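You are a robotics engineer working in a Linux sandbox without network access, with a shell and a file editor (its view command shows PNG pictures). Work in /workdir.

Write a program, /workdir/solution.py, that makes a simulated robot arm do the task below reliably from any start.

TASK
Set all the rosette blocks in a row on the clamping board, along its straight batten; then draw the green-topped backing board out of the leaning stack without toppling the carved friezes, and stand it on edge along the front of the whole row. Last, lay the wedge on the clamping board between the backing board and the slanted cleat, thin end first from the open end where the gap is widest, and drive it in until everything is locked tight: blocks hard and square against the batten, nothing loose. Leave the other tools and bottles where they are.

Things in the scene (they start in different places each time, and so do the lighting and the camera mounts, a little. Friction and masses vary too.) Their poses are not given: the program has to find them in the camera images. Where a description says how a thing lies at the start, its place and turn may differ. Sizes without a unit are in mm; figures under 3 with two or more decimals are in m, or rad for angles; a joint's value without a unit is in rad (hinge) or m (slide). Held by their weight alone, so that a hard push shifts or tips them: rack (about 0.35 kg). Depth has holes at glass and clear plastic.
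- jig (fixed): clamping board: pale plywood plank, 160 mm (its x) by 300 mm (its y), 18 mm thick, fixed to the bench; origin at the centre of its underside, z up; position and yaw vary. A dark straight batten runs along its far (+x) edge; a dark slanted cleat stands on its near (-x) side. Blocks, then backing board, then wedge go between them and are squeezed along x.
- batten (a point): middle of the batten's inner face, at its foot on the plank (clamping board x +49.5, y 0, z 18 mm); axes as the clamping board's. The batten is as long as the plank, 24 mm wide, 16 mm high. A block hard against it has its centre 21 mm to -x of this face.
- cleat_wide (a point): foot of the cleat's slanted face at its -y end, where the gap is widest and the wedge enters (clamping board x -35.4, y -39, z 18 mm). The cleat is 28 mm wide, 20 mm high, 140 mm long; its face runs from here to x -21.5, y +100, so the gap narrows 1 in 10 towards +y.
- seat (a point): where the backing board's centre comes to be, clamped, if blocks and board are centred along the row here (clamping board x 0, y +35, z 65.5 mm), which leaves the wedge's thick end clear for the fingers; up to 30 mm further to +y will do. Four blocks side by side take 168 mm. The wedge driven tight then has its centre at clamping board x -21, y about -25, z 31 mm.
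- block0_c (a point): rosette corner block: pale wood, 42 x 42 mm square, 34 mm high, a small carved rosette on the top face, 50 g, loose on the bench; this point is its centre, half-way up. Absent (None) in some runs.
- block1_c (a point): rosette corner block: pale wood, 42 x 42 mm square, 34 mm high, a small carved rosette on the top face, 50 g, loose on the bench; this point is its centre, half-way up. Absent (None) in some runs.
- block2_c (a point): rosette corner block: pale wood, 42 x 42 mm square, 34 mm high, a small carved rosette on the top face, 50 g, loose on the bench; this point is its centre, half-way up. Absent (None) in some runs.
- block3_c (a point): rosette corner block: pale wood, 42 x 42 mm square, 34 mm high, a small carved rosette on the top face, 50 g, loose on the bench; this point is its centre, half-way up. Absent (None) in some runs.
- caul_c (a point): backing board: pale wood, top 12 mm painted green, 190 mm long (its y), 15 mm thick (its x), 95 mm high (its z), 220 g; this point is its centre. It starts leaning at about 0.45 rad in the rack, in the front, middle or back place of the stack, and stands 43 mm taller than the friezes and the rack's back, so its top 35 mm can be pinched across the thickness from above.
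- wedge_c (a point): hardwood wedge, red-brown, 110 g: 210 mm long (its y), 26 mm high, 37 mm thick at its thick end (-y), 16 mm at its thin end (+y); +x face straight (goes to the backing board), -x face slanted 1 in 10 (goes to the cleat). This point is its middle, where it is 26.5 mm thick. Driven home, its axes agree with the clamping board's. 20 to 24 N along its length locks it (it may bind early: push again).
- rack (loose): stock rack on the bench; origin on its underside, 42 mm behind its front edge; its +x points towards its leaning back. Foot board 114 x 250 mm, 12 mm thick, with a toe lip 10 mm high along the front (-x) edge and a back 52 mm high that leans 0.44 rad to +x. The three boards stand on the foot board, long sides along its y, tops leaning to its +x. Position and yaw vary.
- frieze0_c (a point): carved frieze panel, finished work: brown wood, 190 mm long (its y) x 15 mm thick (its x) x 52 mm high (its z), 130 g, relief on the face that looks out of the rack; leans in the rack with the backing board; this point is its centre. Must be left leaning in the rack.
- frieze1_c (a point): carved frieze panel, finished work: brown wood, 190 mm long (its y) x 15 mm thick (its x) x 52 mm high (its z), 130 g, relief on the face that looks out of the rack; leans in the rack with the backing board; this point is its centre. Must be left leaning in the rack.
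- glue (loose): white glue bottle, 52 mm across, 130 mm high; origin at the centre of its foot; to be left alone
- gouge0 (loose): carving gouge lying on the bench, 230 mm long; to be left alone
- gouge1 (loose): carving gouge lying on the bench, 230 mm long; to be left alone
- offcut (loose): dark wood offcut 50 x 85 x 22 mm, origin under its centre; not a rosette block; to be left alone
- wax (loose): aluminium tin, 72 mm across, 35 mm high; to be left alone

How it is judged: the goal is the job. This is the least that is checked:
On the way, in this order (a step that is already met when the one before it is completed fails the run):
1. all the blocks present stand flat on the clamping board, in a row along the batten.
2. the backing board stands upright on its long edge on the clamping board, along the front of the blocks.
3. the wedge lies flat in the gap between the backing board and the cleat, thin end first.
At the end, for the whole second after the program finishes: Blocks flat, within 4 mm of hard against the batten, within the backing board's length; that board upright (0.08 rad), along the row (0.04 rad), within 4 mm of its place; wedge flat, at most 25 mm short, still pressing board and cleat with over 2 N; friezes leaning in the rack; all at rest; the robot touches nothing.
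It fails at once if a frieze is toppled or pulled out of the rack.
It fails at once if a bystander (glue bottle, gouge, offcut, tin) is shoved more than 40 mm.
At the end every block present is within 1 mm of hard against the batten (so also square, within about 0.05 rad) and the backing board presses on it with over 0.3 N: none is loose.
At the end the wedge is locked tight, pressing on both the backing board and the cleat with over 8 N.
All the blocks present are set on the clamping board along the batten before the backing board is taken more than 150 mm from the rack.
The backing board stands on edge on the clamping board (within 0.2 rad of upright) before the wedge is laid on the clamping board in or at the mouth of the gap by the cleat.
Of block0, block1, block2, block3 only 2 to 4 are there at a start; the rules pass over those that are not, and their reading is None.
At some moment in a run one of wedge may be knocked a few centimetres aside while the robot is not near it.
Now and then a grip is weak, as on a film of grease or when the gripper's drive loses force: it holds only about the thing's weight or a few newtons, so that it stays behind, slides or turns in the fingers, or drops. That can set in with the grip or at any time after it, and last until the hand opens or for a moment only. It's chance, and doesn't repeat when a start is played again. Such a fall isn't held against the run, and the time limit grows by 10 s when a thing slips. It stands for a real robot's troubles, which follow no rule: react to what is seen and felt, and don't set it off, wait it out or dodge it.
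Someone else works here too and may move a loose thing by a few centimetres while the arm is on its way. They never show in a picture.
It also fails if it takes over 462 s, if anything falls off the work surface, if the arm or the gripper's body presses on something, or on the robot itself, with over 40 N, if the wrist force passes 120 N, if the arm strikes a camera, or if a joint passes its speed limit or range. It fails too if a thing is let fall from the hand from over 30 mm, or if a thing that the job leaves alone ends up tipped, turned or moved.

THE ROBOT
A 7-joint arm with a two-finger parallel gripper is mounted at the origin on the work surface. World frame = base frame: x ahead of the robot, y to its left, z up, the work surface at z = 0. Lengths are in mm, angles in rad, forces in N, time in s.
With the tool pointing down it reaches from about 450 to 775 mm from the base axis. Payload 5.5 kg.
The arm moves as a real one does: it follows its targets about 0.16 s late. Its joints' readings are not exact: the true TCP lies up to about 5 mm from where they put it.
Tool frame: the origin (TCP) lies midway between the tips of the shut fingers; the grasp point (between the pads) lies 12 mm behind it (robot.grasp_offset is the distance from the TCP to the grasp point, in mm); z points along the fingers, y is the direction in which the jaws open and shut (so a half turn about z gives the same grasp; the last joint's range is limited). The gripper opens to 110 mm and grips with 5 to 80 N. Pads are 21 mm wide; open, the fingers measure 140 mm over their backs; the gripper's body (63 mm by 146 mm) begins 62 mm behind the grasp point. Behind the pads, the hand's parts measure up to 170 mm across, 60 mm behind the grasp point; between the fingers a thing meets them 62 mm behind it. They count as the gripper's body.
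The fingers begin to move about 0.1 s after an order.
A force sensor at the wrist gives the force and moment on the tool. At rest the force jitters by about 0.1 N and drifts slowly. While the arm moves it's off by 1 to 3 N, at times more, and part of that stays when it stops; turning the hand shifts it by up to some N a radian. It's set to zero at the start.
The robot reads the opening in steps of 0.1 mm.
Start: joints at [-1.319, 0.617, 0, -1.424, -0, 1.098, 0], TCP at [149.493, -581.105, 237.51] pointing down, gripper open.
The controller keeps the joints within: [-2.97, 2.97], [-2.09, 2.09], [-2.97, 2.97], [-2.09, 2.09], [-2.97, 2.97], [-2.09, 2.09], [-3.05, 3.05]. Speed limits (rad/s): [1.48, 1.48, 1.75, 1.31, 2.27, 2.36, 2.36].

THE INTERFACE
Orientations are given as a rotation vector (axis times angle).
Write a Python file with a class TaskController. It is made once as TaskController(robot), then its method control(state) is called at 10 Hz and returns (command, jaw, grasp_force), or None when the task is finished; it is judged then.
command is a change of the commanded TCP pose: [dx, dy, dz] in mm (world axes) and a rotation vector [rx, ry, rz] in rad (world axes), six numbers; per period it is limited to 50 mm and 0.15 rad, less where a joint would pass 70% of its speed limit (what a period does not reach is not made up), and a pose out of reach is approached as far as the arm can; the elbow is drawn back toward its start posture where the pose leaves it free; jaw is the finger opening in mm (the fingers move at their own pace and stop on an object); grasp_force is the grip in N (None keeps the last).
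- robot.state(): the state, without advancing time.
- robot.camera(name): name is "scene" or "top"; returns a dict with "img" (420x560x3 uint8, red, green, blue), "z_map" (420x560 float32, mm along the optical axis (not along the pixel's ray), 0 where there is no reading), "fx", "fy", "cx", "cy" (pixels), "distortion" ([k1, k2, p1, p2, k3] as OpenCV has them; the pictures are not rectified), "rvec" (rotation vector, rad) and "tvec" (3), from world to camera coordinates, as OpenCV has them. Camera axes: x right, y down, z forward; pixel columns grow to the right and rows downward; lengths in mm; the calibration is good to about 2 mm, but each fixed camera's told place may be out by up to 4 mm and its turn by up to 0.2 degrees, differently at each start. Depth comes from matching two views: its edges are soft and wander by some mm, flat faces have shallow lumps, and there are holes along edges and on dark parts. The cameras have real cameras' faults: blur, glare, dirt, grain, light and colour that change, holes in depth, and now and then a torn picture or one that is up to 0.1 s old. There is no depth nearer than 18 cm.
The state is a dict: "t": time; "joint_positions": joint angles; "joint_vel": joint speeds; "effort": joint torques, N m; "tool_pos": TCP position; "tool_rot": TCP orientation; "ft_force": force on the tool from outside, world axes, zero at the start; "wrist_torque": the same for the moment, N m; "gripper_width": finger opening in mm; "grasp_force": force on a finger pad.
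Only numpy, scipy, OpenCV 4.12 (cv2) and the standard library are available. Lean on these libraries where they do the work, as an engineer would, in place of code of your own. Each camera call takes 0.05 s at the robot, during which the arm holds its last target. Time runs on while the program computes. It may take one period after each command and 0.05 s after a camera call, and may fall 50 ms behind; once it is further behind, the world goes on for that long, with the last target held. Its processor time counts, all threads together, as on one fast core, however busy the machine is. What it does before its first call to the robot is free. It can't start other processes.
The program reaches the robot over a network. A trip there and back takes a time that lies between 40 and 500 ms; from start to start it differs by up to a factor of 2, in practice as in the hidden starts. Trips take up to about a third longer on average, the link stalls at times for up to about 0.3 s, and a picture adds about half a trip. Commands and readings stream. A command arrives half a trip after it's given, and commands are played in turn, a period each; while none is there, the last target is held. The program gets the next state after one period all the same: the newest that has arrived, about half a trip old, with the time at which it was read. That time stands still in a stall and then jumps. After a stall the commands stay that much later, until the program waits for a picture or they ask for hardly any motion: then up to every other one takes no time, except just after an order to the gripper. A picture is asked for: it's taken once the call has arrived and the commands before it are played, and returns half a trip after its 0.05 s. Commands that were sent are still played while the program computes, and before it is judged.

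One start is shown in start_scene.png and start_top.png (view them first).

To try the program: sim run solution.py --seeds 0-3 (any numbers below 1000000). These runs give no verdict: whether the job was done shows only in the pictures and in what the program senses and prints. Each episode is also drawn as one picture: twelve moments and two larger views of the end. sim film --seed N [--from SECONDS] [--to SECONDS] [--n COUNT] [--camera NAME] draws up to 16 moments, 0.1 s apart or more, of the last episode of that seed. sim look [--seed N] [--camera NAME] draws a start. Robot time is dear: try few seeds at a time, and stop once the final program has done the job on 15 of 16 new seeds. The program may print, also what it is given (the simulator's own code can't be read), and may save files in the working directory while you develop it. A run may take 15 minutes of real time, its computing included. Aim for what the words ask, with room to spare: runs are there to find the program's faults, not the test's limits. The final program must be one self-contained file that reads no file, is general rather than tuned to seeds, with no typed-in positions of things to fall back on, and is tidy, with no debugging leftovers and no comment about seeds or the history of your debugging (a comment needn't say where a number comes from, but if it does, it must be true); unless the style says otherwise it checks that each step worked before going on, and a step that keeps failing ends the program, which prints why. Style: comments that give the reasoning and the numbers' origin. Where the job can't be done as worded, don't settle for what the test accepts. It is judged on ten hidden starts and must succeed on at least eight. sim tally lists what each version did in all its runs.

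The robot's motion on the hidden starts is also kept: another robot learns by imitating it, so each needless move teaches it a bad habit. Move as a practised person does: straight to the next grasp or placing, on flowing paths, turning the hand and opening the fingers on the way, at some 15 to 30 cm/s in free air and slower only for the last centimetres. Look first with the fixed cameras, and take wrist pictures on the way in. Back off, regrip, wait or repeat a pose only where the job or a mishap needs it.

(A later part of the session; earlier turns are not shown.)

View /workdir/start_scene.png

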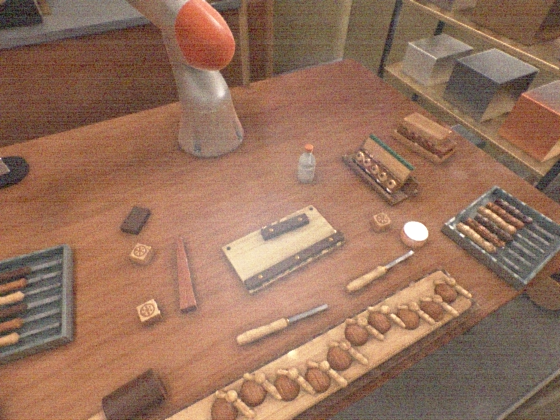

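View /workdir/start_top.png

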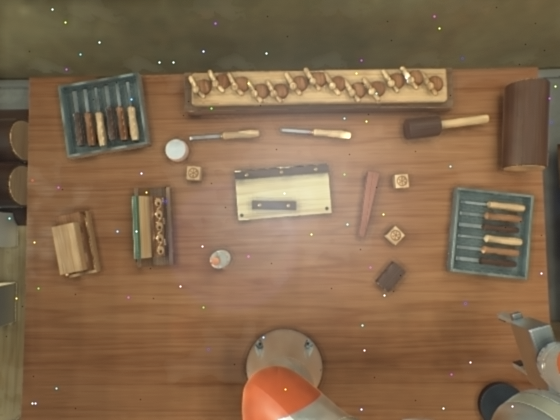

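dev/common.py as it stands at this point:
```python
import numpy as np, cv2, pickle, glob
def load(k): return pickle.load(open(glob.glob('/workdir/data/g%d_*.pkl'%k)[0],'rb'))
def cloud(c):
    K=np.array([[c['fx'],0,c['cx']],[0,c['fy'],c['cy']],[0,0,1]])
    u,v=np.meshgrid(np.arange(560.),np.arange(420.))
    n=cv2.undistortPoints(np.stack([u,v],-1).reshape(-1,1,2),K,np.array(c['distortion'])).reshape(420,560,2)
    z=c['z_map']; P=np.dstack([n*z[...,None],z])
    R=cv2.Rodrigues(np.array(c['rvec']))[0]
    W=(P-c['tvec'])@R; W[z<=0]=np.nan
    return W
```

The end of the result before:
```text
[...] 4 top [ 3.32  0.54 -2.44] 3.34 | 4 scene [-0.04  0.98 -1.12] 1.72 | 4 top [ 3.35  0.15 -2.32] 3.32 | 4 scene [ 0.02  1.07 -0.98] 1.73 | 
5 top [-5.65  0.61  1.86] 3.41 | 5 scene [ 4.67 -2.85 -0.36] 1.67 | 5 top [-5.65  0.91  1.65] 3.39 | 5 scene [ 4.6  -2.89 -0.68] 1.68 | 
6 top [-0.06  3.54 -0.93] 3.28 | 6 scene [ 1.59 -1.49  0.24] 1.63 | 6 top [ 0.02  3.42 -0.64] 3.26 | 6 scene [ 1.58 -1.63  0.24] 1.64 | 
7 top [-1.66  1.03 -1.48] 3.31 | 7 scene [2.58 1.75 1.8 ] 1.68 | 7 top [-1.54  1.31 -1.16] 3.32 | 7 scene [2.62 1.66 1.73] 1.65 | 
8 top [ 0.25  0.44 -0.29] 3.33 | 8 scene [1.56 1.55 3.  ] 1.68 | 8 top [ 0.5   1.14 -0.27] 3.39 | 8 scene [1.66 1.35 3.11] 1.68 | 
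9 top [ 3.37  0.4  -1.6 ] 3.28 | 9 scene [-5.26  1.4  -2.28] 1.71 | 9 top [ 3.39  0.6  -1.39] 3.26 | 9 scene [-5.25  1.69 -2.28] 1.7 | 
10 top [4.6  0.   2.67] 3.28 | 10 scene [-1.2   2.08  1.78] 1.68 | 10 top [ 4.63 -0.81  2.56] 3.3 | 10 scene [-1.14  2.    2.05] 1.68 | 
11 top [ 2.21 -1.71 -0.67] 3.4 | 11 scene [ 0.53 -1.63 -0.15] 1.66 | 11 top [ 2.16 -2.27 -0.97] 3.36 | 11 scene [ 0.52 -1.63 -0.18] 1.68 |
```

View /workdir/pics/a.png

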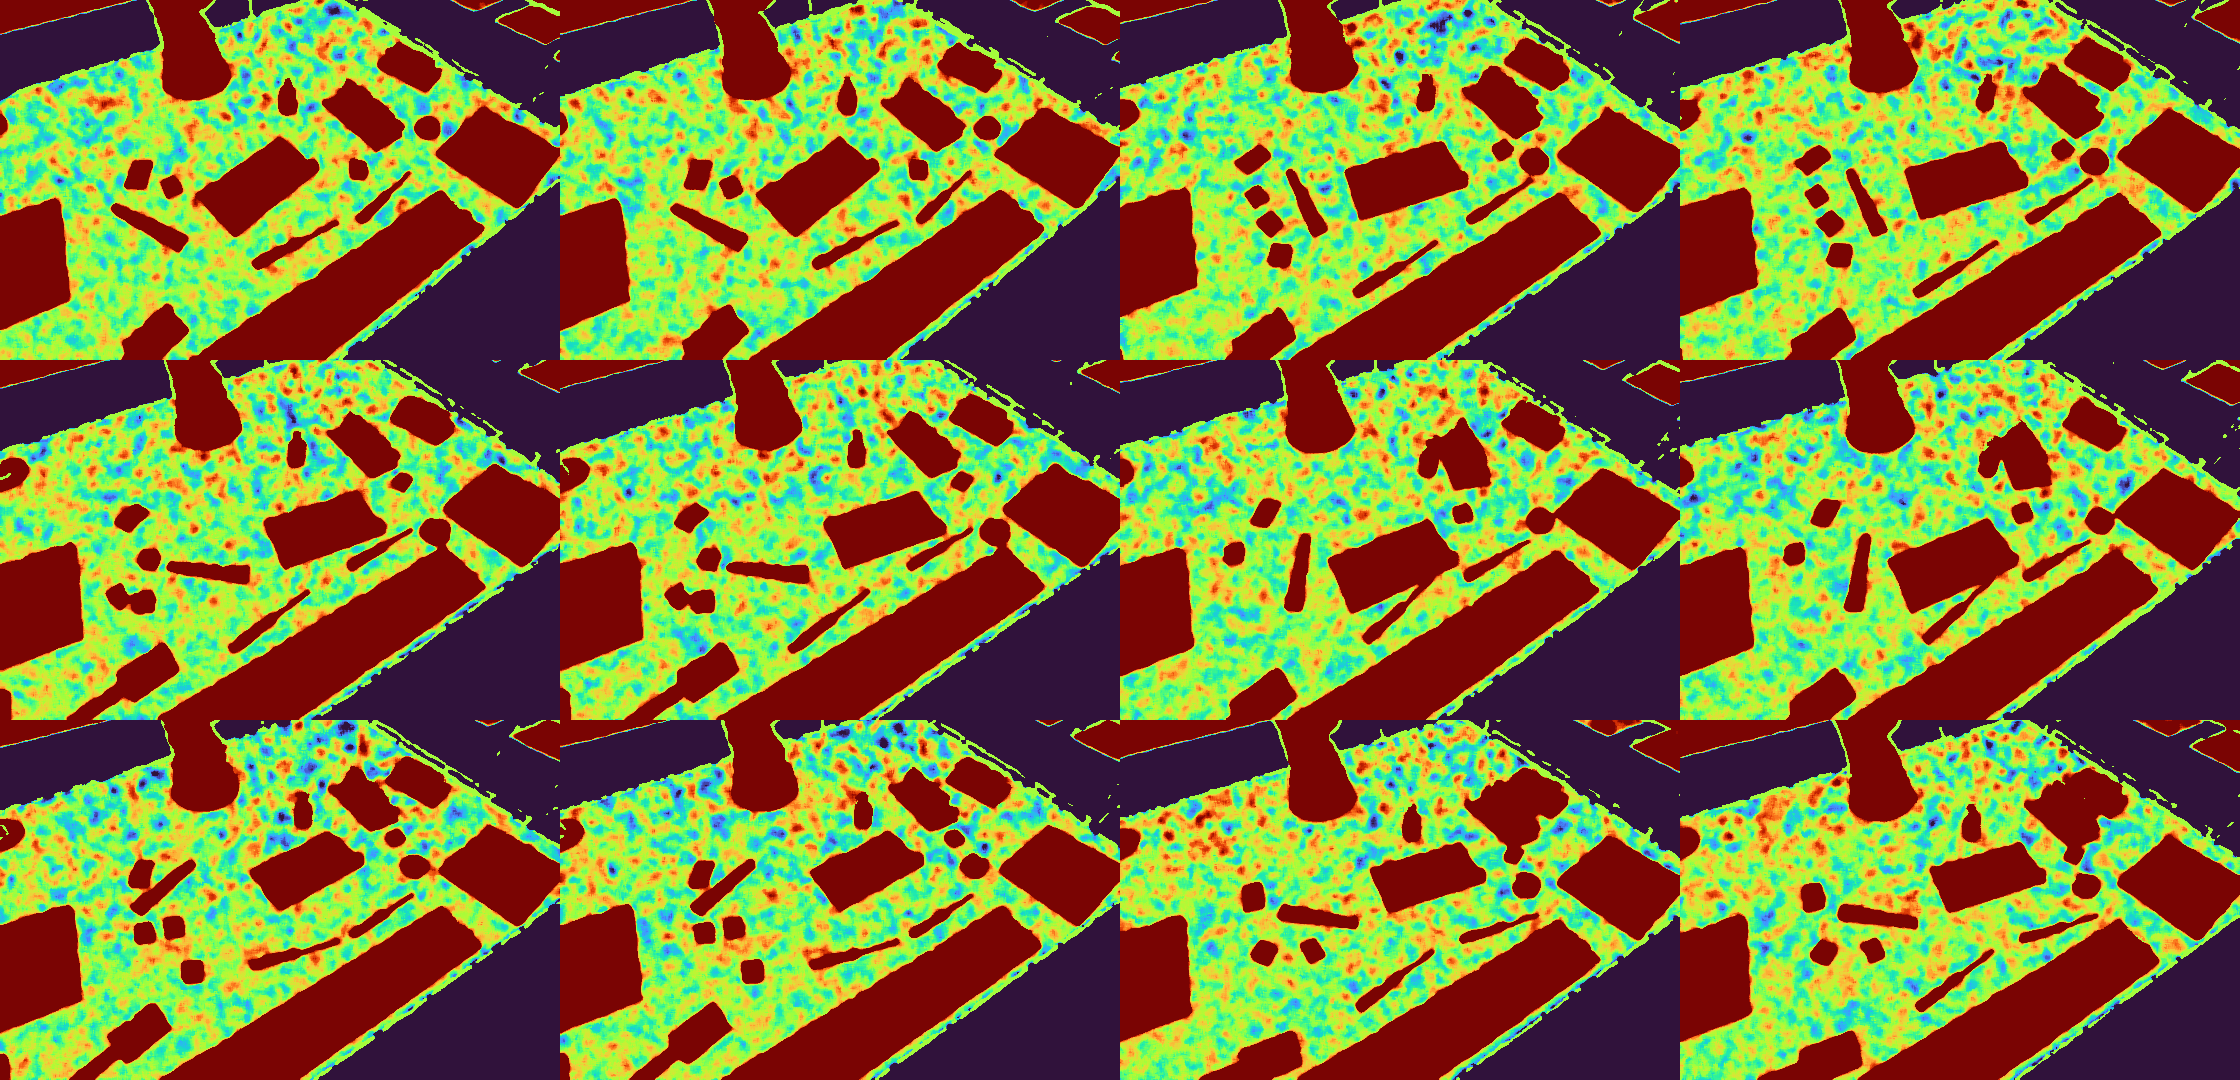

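```bash
cd /workdir; cat > dev/vision.py <<'E'
import cv2
import numpy as np
from scipy.optimize import least_squares
from scipy.spatial import cKDTree
from scipy.spatial.transform import Rotation

cv2.setNumThreads(1)
UP = np.array([0.0, 0.0, 1.0])


# ---------------------------------------------------------------- geometry

def wrap(angle, period=2 * np.pi):
    return (angle + period / 2) % period - period / 2


def rot(yaw=0.0, about_y=0.0, about_x=0.0):
    """Turn about z, then about the new y, then about the new x."""
    return Rotation.from_euler("ZYX", [yaw, about_y, about_x]).as_matrix()


class Pose:
    """A rigid transform; pose(points) maps local points to the parent frame."""

    def __init__(self, p=(0, 0, 0), R=np.eye(3)):
        self.p, self.R = np.array(p, float), R

    def __call__(self, points):
        return np.asarray(points, float) @ self.R.T + self.p

    def __mul__(self, other):
        return Pose(self(other.p), self.R @ other.R)

    def inv(self):
        return Pose(-self.p @ self.R, self.R.T)

    def moved(self, shift):
        return Pose(self.p + shift, self.R)

    def nudged(self, d):
        """Shifted by d[:3] and turned by d[3:], both in its own axes."""
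        return self * Pose(d[:3], cv2.Rodrigues(np.asarray(d[3:], float))[0])

    @property
    def yaw(self):
        return np.arctan2(-self.R[0, 1], self.R[1, 1])


class Prism:
    """A convex outline (anticlockwise, in xy) drawn out from z0 to z1."""

    def __init__(self, outline, z0, z1):
        xy = np.array(outline, float)
        n = len(xy)
        side = np.roll(xy, -1, 0) - xy
        out = np.c_[side[:, 1], -side[:, 0]] / np.linalg.norm(side, axis=1)[:, None]
        self.outline, self.z0, self.z1 = xy, z0, z1
        self.normals = np.r_[np.c_[out, np.zeros(n)], [UP, -UP]]
        self.offsets = np.r_[(out * xy).sum(1), z1, -z0]
        self.corners = np.r_[np.c_[xy, np.full(n, z1)], np.c_[xy, np.full(n, z0)]]
        # Each edge: its two corners and the two faces that meet in it.
        self.edges = []
        for i in range(n):
            j = (i + 1) % n
            self.edges += [(i, j, i, n), (n + i, n + j, i, n + 1), (j, n + j, i, j)]

    def distance(self, points):
        """How far local points lie outside the nearest face (negative inside)."""
        return (points @ self.normals.T - self.offsets).max(-1)

    def cast(self, pose, eye, rays):
        """Depths at which rays enter and leave; a ray misses if it leaves first."""
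        normals = self.normals @ pose.R.T
        room = self.offsets - normals @ (eye - pose.p)
        enter = np.zeros(rays.shape[:-1], np.float32)
        leave = np.full(rays.shape[:-1], 1e5, np.float32)
        for normal, gap in zip(normals.astype(np.float32), room):
            rate = rays @ normal + np.float32(1e-9)
            depth = np.float32(gap) / rate
            enter = np.where(rate < 0, np.maximum(enter, depth), enter)
            leave = np.where(rate > 0, np.minimum(leave, depth), leave)
        return enter, leave


def box(x0, x1, y0, y1, z0, z1):
    return Prism([(x0, y0), (x1, y0), (x1, y1), (x0, y1)], z0, z1)


# Shapes from the task's description, each in the frame given there.
PLANK_TOP, BATTEN_X = 18.0, 49.5
JIG = [box(-80, 80, -150, 150, 0, PLANK_TOP),
       box(BATTEN_X, BATTEN_X + 24, -150, 150, PLANK_TOP, 34),
       Prism([(-63.3, -36.2), (-35.4, -39), (-21.5, 100), (-49.4, 102.8)], PLANK_TOP, 38)]
BLOCK = [box(-21, 21, -21, 21, -17, 17)]
BOARD = [box(-7.5, 7.5, -95, 95, -47.5, 47.5)]
WEDGE = [Prism([(-23.75, -105), (13.25, -105), (13.25, 105), (-2.75, 105)], -13, 13)]
# The gripper's housing in the tool frame, as measured in the depth pictures.
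HOUSING = [box(-25, 25, -73, 73, -149.5, -77)]


def fingers(opening):
    """Both fingers in the tool frame: 21 mm wide, (140 - 110) / 2 thick."""
    half = opening / 2
    return [box(-10.5, 10.5, half, half + 15, -77, 0), box(-10.5, 10.5, -half - 15, -half, -77, 0)]


def placed(shape, pose):
    return [(prism, pose) for prism in shape]


# ------------------------------------------------------------------ vision

class Camera:
    """A fixed camera whose told pose is levelled on the bench top, which is z = 0."""

    def __init__(self, shot):
        self.K = np.array([[shot["fx"], 0, shot["cx"]], [0, shot["fy"], shot["cy"]], [0, 0, 1]])
        self.distortion = np.asarray(shot["distortion"], float)
        depth = shot["z_map"]
        rows, cols = np.indices(depth.shape, dtype=np.float32)
        flat = cv2.undistortPoints(np.dstack([cols, rows]).reshape(-1, 1, 2), self.K, self.distortion)
        rays = np.dstack([flat.reshape(*depth.shape, 2), np.ones(depth.shape)])
        told = Pose(shot["tvec"], cv2.Rodrigues(np.asarray(shot["rvec"], float))[0]).inv()
        cloud = told((rays * depth[..., None])[::2, ::2][depth[::2, ::2] > 0])
        bench = cloud[(np.abs(cloud[:, 2]) < 15) & (np.linalg.norm(cloud[:, :2], axis=1) < 850)]
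        middle = np.r_[bench[:, :2].mean(0), 0]
        terms = np.c_[bench[:, :2] - middle[:2], np.ones(len(bench))]
        keep = np.ones(len(bench), bool)
        for _ in range(4):
            plane = np.linalg.lstsq(terms[keep], bench[keep, 2], rcond=None)[0]
            miss = np.abs(bench[:, 2] - terms @ plane)
            keep = miss < 3.5 * np.median(miss)
        level = Pose(middle, rot(0, plane[0], -plane[1])) * Pose(-middle - plane[2] * UP)
        self.pose = level * told
        self.eye = self.pose.p
        self.rays = (rays @ self.pose.R.T).astype(np.float32)

    def project(self, points):
        local = self.pose.inv()(points).reshape(-1, 3)
        x, y = local[:, 0] / local[:, 2], local[:, 1] / local[:, 2]
        k1, k2, p1, p2, k3 = self.distortion
        r2 = x * x + y * y
        gain = 1 + r2 * (k1 + r2 * (k2 + r2 * k3))
        bent = np.c_[x * gain + 2 * p1 * x * y + p2 * (r2 + 2 * x * x),
                     y * gain + 2 * p2 * x * y + p1 * (r2 + 2 * y * y)]
        return (bent * np.diag(self.K)[:2] + self.K[:2, 2]).reshape(*np.shape(points)[:-1], 2)

    def hidden(self, points, solids):
        """Which of the points lie behind one of the solids."""
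        rays = (points - self.eye).astype(np.float32)
        behind = np.zeros(len(points), bool)
        for prism, pose in solids:
            enter, leave = prism.cast(pose, self.eye, rays)
            behind |= (enter < leave) & (enter < 0.997)
        return behind


def sample(image, pixels):
    return cv2.remap(image, np.asarray(pixels, np.float32), None, cv2.INTER_LINEAR)


class View:
    """One picture, and the means of finding known shapes in it."""

    DEPTH_BLUR = 1.2  # pixels
    GRID = 4.0        # mm per cell of the plan views used for searching

    def __init__(self, camera, shot):
        self.camera = camera
        self.colour = cv2.medianBlur(shot["img"], 3).astype(np.float32)
        self.sharp = shot["img"].astype(np.float32)
        depth = shot["z_map"].astype(np.float32)
        self.valid = depth > 0
        self.depth = np.where(self.valid, depth, cv2.medianBlur(depth, 5))
        self.cloud = camera.eye.astype(np.float32) + camera.rays * self.depth[..., None]
        self.height = np.where(self.depth > 0, self.cloud[..., 2], np.float32(-50))

    def search(self, outline, top, yaws, count, centre=(450, 0), span=(400, 720), slack=5.0):
        """Places (x, y, yaw) where a flat top of this outline stands at height `top`.

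        A plan view at that height is matched with a template that asks for
        the right height inside the outline and for less just outside it.
        """
        axes = [np.arange(c - s, c + s, self.GRID) for c, s in zip(centre, span)]
        plan = np.dstack([*np.meshgrid(*axes), np.full((len(axes[1]), len(axes[0])), top)])
        height = sample(self.height, self.camera.project(plan))
        level = (np.abs(height - top) < slack).astype(np.float32)
        raised = (height > top - slack).astype(np.float32)
        half = int((np.linalg.norm(outline, axis=1).max() + 16) / self.GRID)
        cells = np.dstack([*np.meshgrid(*[np.arange(-half, half + 1) * self.GRID] * 2),
                           np.zeros((2 * half + 1,) * 2)])
        prism = Prism(outline, -1e3, 1e3)
        scores = []
        for yaw in yaws:
            distance = prism.distance(cells @ rot(yaw))
            inner = (distance < -2).astype(np.float32)
            ring = ((distance > 3) & (distance < 12)).astype(np.float32)
            scores.append(cv2.filter2D(level, -1, inner / inner.sum(), borderType=cv2.BORDER_CONSTANT)
                          - cv2.filter2D(raised, -1, ring / ring.sum(), borderType=cv2.BORDER_CONSTANT))
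        scores = np.array(scores)
        best, found = scores.max(0), []
        while len(found) < count and best.max() > 0.4:
            row, col = np.unravel_index(best.argmax(), best.shape)
            found.append((axes[0][col], axes[1][row], yaws[scores[:, row, col].argmax()]))
            cv2.circle(best, (int(col), int(row)), int(32 / self.GRID), 0, -1)
        return found

    def _render(self, solids, rays, depth):
        for prism, pose in solids:
            enter, leave = prism.cast(pose, self.camera.eye, rays)
            # A ray that only grazes the solid counts in part, which keeps the fit smooth.
            cover = np.clip(0.5 + (leave - enter) / 7, 0, 1)
            depth = depth + cover * np.minimum(enter - depth, 0)
        return depth

    def fit_depth(self, shape, pose, free, others=(), above=None):
        """Moves the shape along its `free` axes until its depth picture matches the real one.

        `others` are known solids about it. With `above`, only what lies higher
        counts. Returns the pose and the share of the shape that agrees.
        """
        pixels = self.camera.project(pose(np.vstack([prism.corners for prism in shape])))
        lo = np.clip(pixels.min(0) - 7, 0, None).astype(int)
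        hi = np.clip(pixels.max(0) + 8, 0, self.depth.shape[::-1]).astype(int)
        if (hi - lo).min() < 8:
            return pose, 0.0
        window = np.s_[lo[1]:hi[1], lo[0]:hi[0]]
        rays, seen = np.ascontiguousarray(self.camera.rays[window]), self.depth[window]
        ground = self._render(others, rays, -np.float32(self.camera.eye[2]) / rays[..., 2])

        def picture(at):
            return cv2.GaussianBlur(self._render(placed(shape, at), rays, ground), (0, 0), self.DEPTH_BLUR)

        def body(at):
            depth = self._render(placed(shape, at), rays, ground)
            mask = depth < ground - 8
            if above is not None:
                mask &= self.camera.eye[2] + rays[..., 2] * depth > above
            return mask.astype(np.uint8)

        use = (cv2.dilate(body(pose), np.ones((9, 9), np.uint8)) > 0) & self.valid[window]
        if use.sum() < 40:
            return pose, 0.0
        # Blurred steps in depth are the least certain, so they weigh less.
        step = cv2.morphologyEx(seen, cv2.MORPH_GRADIENT, np.ones((3, 3), np.uint8))
        noise = 2.0 + 0.12 * step
        move = self._mover(shape, pose, free)

        def misfit(x):
            return ((picture(move(x)) - seen) / noise)[use].astype(float)

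        def slopes(x):
            here = misfit(x)
            return np.array([misfit(x + 0.7 * e) - here for e in np.eye(len(x))]).T / 0.7

        x = least_squares(misfit, np.zeros(len(free)), slopes, loss="cauchy", f_scale=1.5,
                          x_scale=5.0, ftol=2e-3, max_nfev=12).x
        pose = move(x)
        inside = (body(pose) > 0) & self.valid[window]
        agree = np.abs(picture(pose) - seen) < 2.5 * noise
        return pose, float(agree[inside].mean()) if inside.sum() > 30 else 0.0

    @staticmethod
    def _mover(shape, pose, free):
        """Maps fit parameters to poses; a unit of turn moves the farthest corner 1 mm."""
        corners = np.vstack([prism.corners for prism in shape])
        unit = np.r_[1, 1, 1, [1 / np.linalg.norm(np.delete(corners, k, 1), axis=1).max() for k in range(3)]]
        basis = np.diag(unit)[list(free)]
        return lambda x: pose.nudged(x @ basis)

    def fit_edges(self, shape, pose, free, others=(), above=0.0):
        """Refines a depth fit on the colour picture, whose edges do not wander."""
        camera, start = self.camera, pose
        move, x = self._mover(shape, start, free), np.zeros(len(free))
        across = np.arange(-3, 3.01, 0.25)
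        for reach in (1.6, 0.9):
            pose, pieces = move(x), []
            for prism in shape:
                facing = prism.normals @ pose.inv()(camera.eye) > prism.offsets
                for a, b, f, g in prism.edges:
                    if facing[f] or facing[g]:
                        a, b = prism.corners[a], prism.corners[b]
                        length = np.linalg.norm(b - a)
                        count = max(1, round(length / 22))
                        along = np.linspace(3, length - 3, 7 * count) / length
                        pieces += list((a + along[:, None] * (b - a)).reshape(count, 7, 3))
            pieces = np.array(pieces)
            points = pose(pieces)
            middle = points[:, 3]
            pixels = camera.project(points)
            tangent = pixels[:, -1] - pixels[:, 0]
            span = np.linalg.norm(tangent, axis=1)
            normal = tangent[:, ::-1] * [1, -1] / span[:, None]
            # Edges on the ground are left out: shadows start there.
            use = ((middle[:, 2] > above + 3) & (span > 2.5)
                   & ~camera.hidden(middle, [*others, *placed(shape, pose)])
                   & (sample(self.depth, pixels[:, 3:4])[:, 0] > camera.pose.inv()(middle)[:, 2] - 20))
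            if use.sum() < 4:
                return start
            pieces, pixels, normal = pieces[use], pixels[use], normal[use]
            comb = pixels[:, :, None] + across[:, None] * normal[:, None, None]
            profile = sample(self.sharp, comb.reshape(-1, len(across), 2)).reshape(len(pieces), 7, -1, 3).mean(1)
            contrast = np.linalg.norm(profile[:, 6:] - profile[:, :-6], axis=2)
            at = across[3:-3]
            peak = np.where(np.abs(at) <= reach + 0.25, contrast, 0).argmax(1)
            before, top, after = (contrast[np.arange(len(peak)), peak + k] for k in (-1, 0, 1))
            sound = (top >= before) & (top >= after)
            offset = at[peak] + 0.125 * (before - after) / np.minimum(before - 2 * top + after, -1e-6)
            weight = sound * np.minimum(top / (np.median(top) + 1e-6), 1.2)
            target = (pixels[:, 3] * normal).sum(1) + sound * offset

            def misfit(x):
                miss = (camera.project(move(x)(pieces[:, 3])) * normal).sum(1) - target
                return np.r_[weight * miss / 0.35, x / 2.0]

            x = least_squares(misfit, x, loss="soft_l1", ftol=1e-3, max_nfev=8).x
        return move(x)

    def fit(self, shape, pose, free, others=(), above=None):
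        pose, agreement = self.fit_depth(shape, pose, free, others, above)
        if agreement > 0.5:
            pose = self.fit_edges(shape, pose, free, others, above or 0.0)
        return pose, agreement


FLAT = (0, 1, 5)  # the free axes of a thing that rests on a level surface
E
cat > dev/t1.py <<'E'
import sys,time; sys.path.insert(0,'/workdir/dev')
from common import *
from vision import *
np.set_printoptions(precision=2,suppress=True,linewidth=200)
def draw(im,cam,shape,pose,col,S=4):
    for pr in shape:
        px=(cam.project(pose(pr.corners))+.5)*S-.5
        facing = pr.normals @ pose.inv()(cam.eye) > pr.offsets
        for a,b,f,g in pr.edges:
            if facing[f] or facing[g]: cv2.line(im,tuple((px[a]*16).astype(int)),tuple((px[b]*16).astype(int)),col,1,cv2.LINE_AA,4)
def v(p): return np.r_[p.p[:2],p.yaw*100]
if __name__=='__main__':
  E={}
  for k in range(12):
    d=load(k); res={}
    cams={n:Camera(c) for n,c,t in d[:2]}
    for j,(n,c,t) in enumerate(d[:6]):
        V=View(cams[n],c); t0=time.process_time()
        if j==0 or j==1:
          pass
        if j==0:
            VS=View(cams['scene'],d[1][1])
            J=VS.search(JIG[0].outline,18+5,np.arange(-1.5,1.5,.1),1,slack=16)
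            B=VS.search(BLOCK[0].outline,34,np.arange(0,1.57,.196),8)
            Wd=VS.search(WEDGE[0].outline,26,np.arange(0,6.28,.098),1)
            print(k,len(J),len(B),len(Wd),time.process_time()-t0)
        out=[]
        for nm,sh,L,z in (('jig',JIG,J,0),('blk',BLOCK,B,17),('wdg',WEDGE,Wd,13)):
            for i,(x,y,a) in enumerate(L):
                t0=time.process_time()
                p,ag=V.fit_depth(sh,Pose((x,y,z),rot(a)),FLAT); 
                if nm=='jig': p,ag=V.fit_depth(sh,p,FLAT)
                t1=time.process_time(); q=V.fit_edges(sh,p,FLAT); t2=time.process_time()
                res[nm,i,j]=(v(p),v(q),ag); out.append((sh,p,q))
                if j==1: print('  ',nm,v(p),v(q)-v(p),round(ag,2),round(t1-t0,3),round(t2-t1,3))
        if j==1 and k==int(sys.argv[1]):
            im=cv2.resize(c['img'][...,::-1],None,fx=6,fy=6,interpolation=cv2.INTER_CUBIC)
            for sh,p,q in out: draw(im,cams[n],sh,q,(0,255,0),6)
            cv2.imwrite('/workdir/pics/a.png',im[170*6:350*6,110*6:420*6])
    for (nm,i,j),r in res.items():
        if j==1 and r[2]>.7:
            for m in (0,1):
                s=np.array([res[nm,i,jj][m] for jj in (1,3,5)]); tp=np.array([res[nm,i,jj][m] for jj in (0,2,4)])
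                off=np.mean([res['jig',0,jj][1]-res['jig',0,jj-1][1] for jj in (1,3,5)],0)
                E.setdefault((nm,m),[]).append(np.r_[s.std(0,ddof=1),s.mean(0)-tp.mean(0)-(off if nm!='jig' else 0)])
  for kk,e in E.items(): e=np.array(e); print(kk,'rep',np.sqrt((e[:,:3]**2).mean(0)),'vs top mean',e[:,3:].mean(0),'sd',e[:,3:].std(0))
E
python3 dev/t1.py 1
```

View /workdir/pics/a.png

```text
0 1 8 1 1.108433122
   jig [527.46 -56.44  17.41] [ 0.18 -0.63  0.5 ] 0.99 0.157 0.014
   blk [ 419.73 -263.12   -2.2 ] [ 0.52 -0.78  2.09] 1.0 0.013 0.012
   blk [644.91 188.67  91.83] [ 0.08 -0.23  3.65] 1.0 0.013 0.011
   blk [486.1  -81.58 181.17] [-0.22 -1.44 -5.63] 0.74 0.009 0.011
   blk [474.23  20.84 163.63] [ 5.32 -4.92  0.69] 0.71 0.011 0.016
   blk [645.63 473.26 -48.13] [-2.22 -4.18 -4.39] 0.75 0.013 0.015
   blk [564.81  70.1  132.32] [-0.37  2.27  2.8 ] 0.59 0.013 0.016
   blk [575.56  -3.08 163.85] [ 2.98 -0.34 13.35] 0.7 0.009 0.015
   blk [ 605.11 -165.78   49.6 ] [  1.47   0.65 -16.47] 0.63 0.024 0.016
   wdg [ 493.19 -356.26  214.78] [ 2.37 -0.22  0.16] 1.0 0.021 0.012
1 1 8 1 1.0239815549999998
   jig [555.92   3.29 -19.13] [ 0.51 -0.01 -0.39] 1.0 0.109 0.014
   blk [ 507.   -361.16   29.97] [-0.1   1.53 -3.5 ] 1.0 0.016 0.011
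   blk [624.03 295.19  -4.2 ] [ 0.41 -0.3   2.11] 0.99 0.01 0.011
   blk [ 598.19 -366.44  100.49] [ 0.32 -0.07 -1.3 ] 1.0 0.011 0.01
   blk [ 411.38 -366.85   16.96] [-0.72  0.57 -1.89] 0.99 0.02 0.011
   blk [533.91  88.18   5.17] [ 0.82 -0.75 -0.63] 0.7 0.013 0.014
   blk [634.32 108.02 -22.29] [ -0.09  -0.1  -34.19] 0.77 0.023 0.017
   blk [701.55 336.13 -13.65] [ 3.45 -2.25  7.73] 0.73 0.012 0.017
   blk [ 587.33 -131.96   -6.38] [ 1.69 -0.34  3.92] 0.74 0.012 0.014
   wdg [ 483.51 -263.85  162.3 ] [ 0.19  0.27 -0.84] 1.0 0.012 0.01
2 1 8 1 1.0269545650000005
   jig [771.54 591.65  12.74] [ 0.98 -7.81  0.99] 0.44 0.093 0.019
   blk [ 448.76 -354.86   93.01] [ 0.6   0.23 -1.92] 0.99 0.01 0.01
   blk [578.33 403.5   37.41] [0.96 1.11 0.97] 1.0 0.012 0.01
   blk [ 557.01 -401.83  119.64] [-1.03 -0.48 -4.48] 0.99 0.009 0.011
   blk [ 512.9  -449.78   37.09] [  0.45  -0.25 -10.36] 0.96 0.012 0.012
   blk [542.17  93.67 -12.67] [ 3.8   0.25 -4.36] 0.72 0.007 0.015
   blk [665.03 207.62 -19.17] [ 3.91 -0.06 -6.79] 0.74 0.019 0.012
   blk [765.31 340.84  -9.07] [-1.97 -1.68 -4.43] 0.72 0.007 0.014
   blk [626.75 -29.45  -2.17] [ 1.53 -3.99  4.45] 0.67 0.014 0.016
   wdg [ 555.52 -234.13  253.47] [ 0.36 -0.4  -0.47] 0.99 0.019 0.012
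3 1 8 1 0.9817256879999992
   jig [612.15 -64.82  -8.27] [ 0.58  0.08 -0.05] 1.0 0.095 0.012
   blk [581.8  187.78 126.54] [-0.1  -0.17 -1.74] 0.99 0.012 0.01
   blk [ 382.69 -412.24  127.82] [ 0.54 -0.07  0.2 ] 1.0 0.012 0.009
   blk [723.8  355.27 -46.19] [0.76 1.26 0.23] 0.79 0.014 0.01
   blk [580.18  15.81   1.39] [  3.02   2.4  -11.93] 0.63 0.008 0.013
   blk [679.05  48.17  -5.36] [ 1.85  1.49 -7.51] 0.69 0.012 0.015
   blk [574. -24.  -0.] [ 2.5  -1.19 -1.2 ] 0.63 0.01 0.013
   blk [ 659.32 -190.76   10.46] [ 2.83 -0.57 -3.75] 0.7 0.013 0.013
   blk [673.81 -20.12  -1.67] [ 0.48 -0.49  2.05] 0.71 0.005 0.011
   wdg [ 512.83 -281.08  109.38] [ 0.56 -0.51 -0.04] 1.0 0.02 0.012
4 1 8 1 0.982342237000001
   jig [773.76 588.06  11.52] [ 0.04 -6.97  0.37] 0.43 0.073 0.017
   blk [558.03 404.78  -3.11] [ 0.07 -1.51  0.71] 1.0 0.01 0.009
   blk [ 641.77 -310.01  117.52] [0.07 0.23 3.32] 1.0 0.009 0.011
   blk [ 506.76 -306.37  -28.93] [ 1.01 -0.41 -1.74] 0.98 0.019 0.011
   blk [ 483.87 -376.45  -28.51] [-0.23 -0.05 -2.38] 0.99 0.014 0.009
   blk [466.11  81.2    3.12] [ 1.81 -3.9  -3.46] 0.69 0.009 0.015
   blk [674.61 361.99 -18.75] [ 1.28 -1.83  8.85] 0.68 0.009 0.015
   blk [571.01 -19.86   4.41] [ 3.87 -2.24 -2.18] 0.71 0.009 0.014
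   blk [563.11 224.09 158.37] [-1.53 -1.53  2.83] 0.66 0.012 0.011
   wdg [ 361.67 -279.64   43.34] [ 0.8   0.51 -0.36] 1.0 0.015 0.011
5 1 8 1 1.085986762000001
   jig [769.95 587.56  11.32] [-0.79  0.05  0.5 ] 0.44 0.073 0.015
   blk [ 509.27 -366.24   68.64] [0.61 0.8  2.  ] 1.0 0.015 0.012
   blk [ 564.53 -260.37    0.42] [ 0.21  0.18 -2.52] 0.98 0.016 0.01
   blk [573.16 389.27  47.31] [ 0.57  1.01 -4.15] 0.98 0.013 0.011
   blk [474.52 209.17 -14.34] [ 6.29 -3.04 -9.48] 0.78 0.011 0.017
   blk [686.86 329.66 -35.88] [ 2.42 -3.3  -6.02] 0.76 0.015 0.016
   blk [576.65 226.8  -14.32] [-1.75  1.02 -1.66] 0.75 0.011 0.013
   blk [536.82  -8.11  58.47] [-1.54 -0.89  8.8 ] 0.66 0.012 0.011
   blk [567.75 172.93 -11.95] [ 0.86 -2.43  1.2 ] 0.75 0.009 0.014
   wdg [ 479.16 -211.05  -64.99] [-0.18 -0.05 -0.65] 0.99 0.013 0.011
6 1 8 1 1.0339745789999988
   jig [773.5  590.88  12.78] [ 0.72 -4.07  1.13] 0.42 0.13 0.017
   blk [ 410.12 -365.13   80.12] [ 0.68 -0.47  1.46] 1.0 0.011 0.01
   blk [ 594.79 -370.89   75.18] [-0.07  0.98  2.33] 0.99 0.014 0.01
   blk [ 509.26 -378.78   16.18] [0.39 0.36 1.38] 1.0 0.012 0.01
   blk [524.47 147.54 133.78] [  4.23  -1.31 -18.84] 0.72 0.013 0.016
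   blk [509.33  49.51   5.02] [  1.55  -3.61 -24.44] 0.67 0.012 0.015
   blk [597.19 -68.66   2.05] [-1.16 -0.26  4.45] 0.73 0.01 0.013
   blk [624.7  176.43 -18.35] [ 4.22 -4.34  3.73] 0.66 0.013 0.017
   blk [730.63 341.19 -34.48] [  0.96  -4.16 -10.74] 0.71 0.011 0.017
   wdg [ 473.51 -254.39  172.62] [ 0.49 -0.11  0.06] 0.99 0.014 0.01
7 1 8 1 1.0682865449999994
   jig [774.79 588.86  12.11] [-1.35  0.67  0.82] 0.45 0.129 0.015
   blk [ 618.65 -360.7    96.96] [-0.21 -0.18 -0.22] 1.0 0.016 0.01
   blk [ 576.98 -429.63   67.53] [0.02 0.76 4.75] 0.99 0.016 0.012
   blk [ 443.55 -374.07   40.66] [ 0.41  0.5  -8.23] 1.0 0.017 0.011
   blk [596.97 303.07  79.88] [ 0.84  0.41 -1.95] 0.98 0.014 0.011
   blk [708.7  317.06 -15.82] [ 4.72 -2.68  2.04] 0.74 0.009 0.014
   blk [493.07  49.27  -4.07] [-6.    1.1  -3.56] 0.7 0.007 0.015
   blk [482.52 -49.31  18.93] [ 0.9   0.41 -3.83] 0.66 0.008 0.012
   blk [593.63  82.99   6.15] [ 2.6   1.46 -8.84] 0.64 0.015 0.012
   wdg [ 377.28 -265.6   156.44] [ 3.75  0.9  -0.76] 1.0 0.012 0.013
8 1 8 1 1.0506952659999982
   jig [516.85 -30.29  11.22] [ 0.84 -0.46 -0.16] 1.0 0.097 0.021
   blk [ 567.49 -254.89   61.97] [ 0.83  0.61 -0.01] 0.99 0.025 0.02
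   blk [ 523.5  -326.32   -0.28] [ 0.2   0.96 -2.69] 0.99 0.032 0.014
   blk [474.26 -53.13  19.26] [  2.41  -2.43 -26.19] 0.71 0.014 0.027
   blk [736.71 311.69 -34.91] [ 2.64  0.59 -3.61] 0.69 0.021 0.016
   blk [470.11  48.42 155.45] [ 4.66 -3.98 -1.26] 0.69 0.008 0.015
   blk [469.79 -10.85   9.99] [ 5.5  -4.23 -8.84] 0.66 0.008 0.018
   blk [559.31  95.84 151.41] [ 3.73 -2.7   6.52] 0.65 0.024 0.02
   blk [ 587.87 -148.84  173.84] [ 3.04 -3.23 -4.6 ] 0.72 0.014 0.016
   wdg [ 393.85 -346.58  308.39] [1.25 0.78 0.84] 0.99 0.021 0.014
9 1 8 1 1.0763938700000004
   jig [584.12 -18.1   11.67] [ 0.25 -0.34 -0.04] 1.0 0.104 0.015
   blk [ 485.63 -429.95   92.33] [ 0.13 -0.48 -0.54] 1.0 0.011 0.011
   blk [ 357.18 -273.49  -20.51] [ 0.63 -1.39 -2.92] 0.99 0.018 0.011
   blk [738.97 339.27 -18.64] [ 3.43 -0.41 -9.12] 0.73 0.009 0.015
   blk [535.46  64.06   1.9 ] [ 3.34 -5.94 -1.68] 0.7 0.009 0.015
   blk [ 655.8  -138.1   166.57] [  2.97   1.94 -14.45] 0.75 0.015 0.017
   blk [626.79 107.9  152.07] [2.78 0.23 7.41] 0.65 0.017 0.013
   blk [539.09 -43.79 182.9 ] [  3.71  -1.61 -17.91] 0.68 0.01 0.015
   blk [535.92  12.08  -1.91] [ 4.59 -3.75  0.84] 0.65 0.012 0.016
   wdg [ 433.09 -239.51   16.34] [ 1.8  -1.41 -0.85] 0.97 0.025 0.012
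10 1 8 1 1.018962435000006
   jig [778.22 595.38  12.36] [ 0.41 -5.13  0.82] 0.42 0.124 0.015
   blk [ 432.67 -374.78    1.11] [0.07 0.67 1.48] 1.0 0.015 0.01
   blk [ 603.98 -380.23   59.9 ] [-0.7   0.45 -2.64] 1.0 0.016 0.011
   blk [ 508.68 -384.    127.75] [ 0.1  -0.6   0.62] 1.0 0.016 0.011
   blk [532.06  -6.92   3.35] [  2.87   0.96 -23.17] 0.74 0.016 0.019
   blk [733.97 346.91 -32.9 ] [ 2.4  -5.29  2.69] 0.73 0.011 0.015
   blk [ 618.42 -129.96   -3.12] [ 3.26 -3.61 -6.57] 0.74 0.011 0.015
   blk [653.43 115.41 -12.  ] [ 3.11 -1.79 -6.34] 0.67 0.009 0.016
   blk [551.52  92.63 -12.3 ] [ 5.63 -3.88 -9.87] 0.68 0.009 0.015
   wdg [ 515.5  -253.2   149.72] [1.28 0.17 0.01] 1.0 0.018 0.011
11 1 8 1 1.0078600390000005
   jig [524.31 113.55 -18.96] [ 0.35 -0.14  0.35] 1.0 0.104 0.015
   blk [ 519.44 -474.84  117.88] [1.35 0.34 2.2 ] 1.0 0.018 0.012
   blk [ 435.96 -334.15   25.2 ] [-0.16  1.6   3.99] 0.99 0.019 0.011
   blk [590.28 338.4   99.25] [-0.47 -0.5  -1.41] 1.0 0.018 0.011
   blk [ 547.16 -345.45  129.78] [ 0.08 -1.6  -6.87] 0.91 0.017 0.013
   blk [476.98 108.39   6.91] [ 2.18  0.84 -9.81] 0.67 0.013 0.013
   blk [500.98 202.72 -19.62] [ 5.37 -4.41 -8.01] 0.71 0.009 0.014
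   blk [714.51 292.22 -21.56] [-0.47  0.09  3.56] 0.75 0.012 0.011
   blk [602.46 218.4  137.62] [  2.33  -1.21 -12.89] 0.68 0.024 0.015
   wdg [ 479.46 -184.3  -292.94] [1.31 1.55 0.67] 1.0 0.023 0.014
('jig', 0) rep [0.12 0.25 0.17] vs top mean [-0.01 -2.04  0.15] sd [4.73 3.41 0.47]
('jig', 1) rep [0.02 0.03 0.01] vs top mean [ 1.22 -2.37  0.17] sd [4.55 3.58 0.17]
('blk', 0) rep [0.61 0.66 4.26] vs top mean [ 3.64 -6.84 -6.87] sd [ 5.01  7.59 16.39]
('blk', 1) rep [1.33 0.87 5.62] vs top mean [ 4.71 -7.09 -8.3 ] sd [ 5.32  7.35 15.67]
('wdg', 0) rep [0.48 0.37 0.28] vs top mean [ 2.4  -5.65 -0.74] sd [3.86 6.7  1.6 ]
('wdg', 1) rep [0.09 0.08 0.05] vs top mean [ 3.48 -6.93 -0.62] sd [3.85 6.46 1.  ]
```

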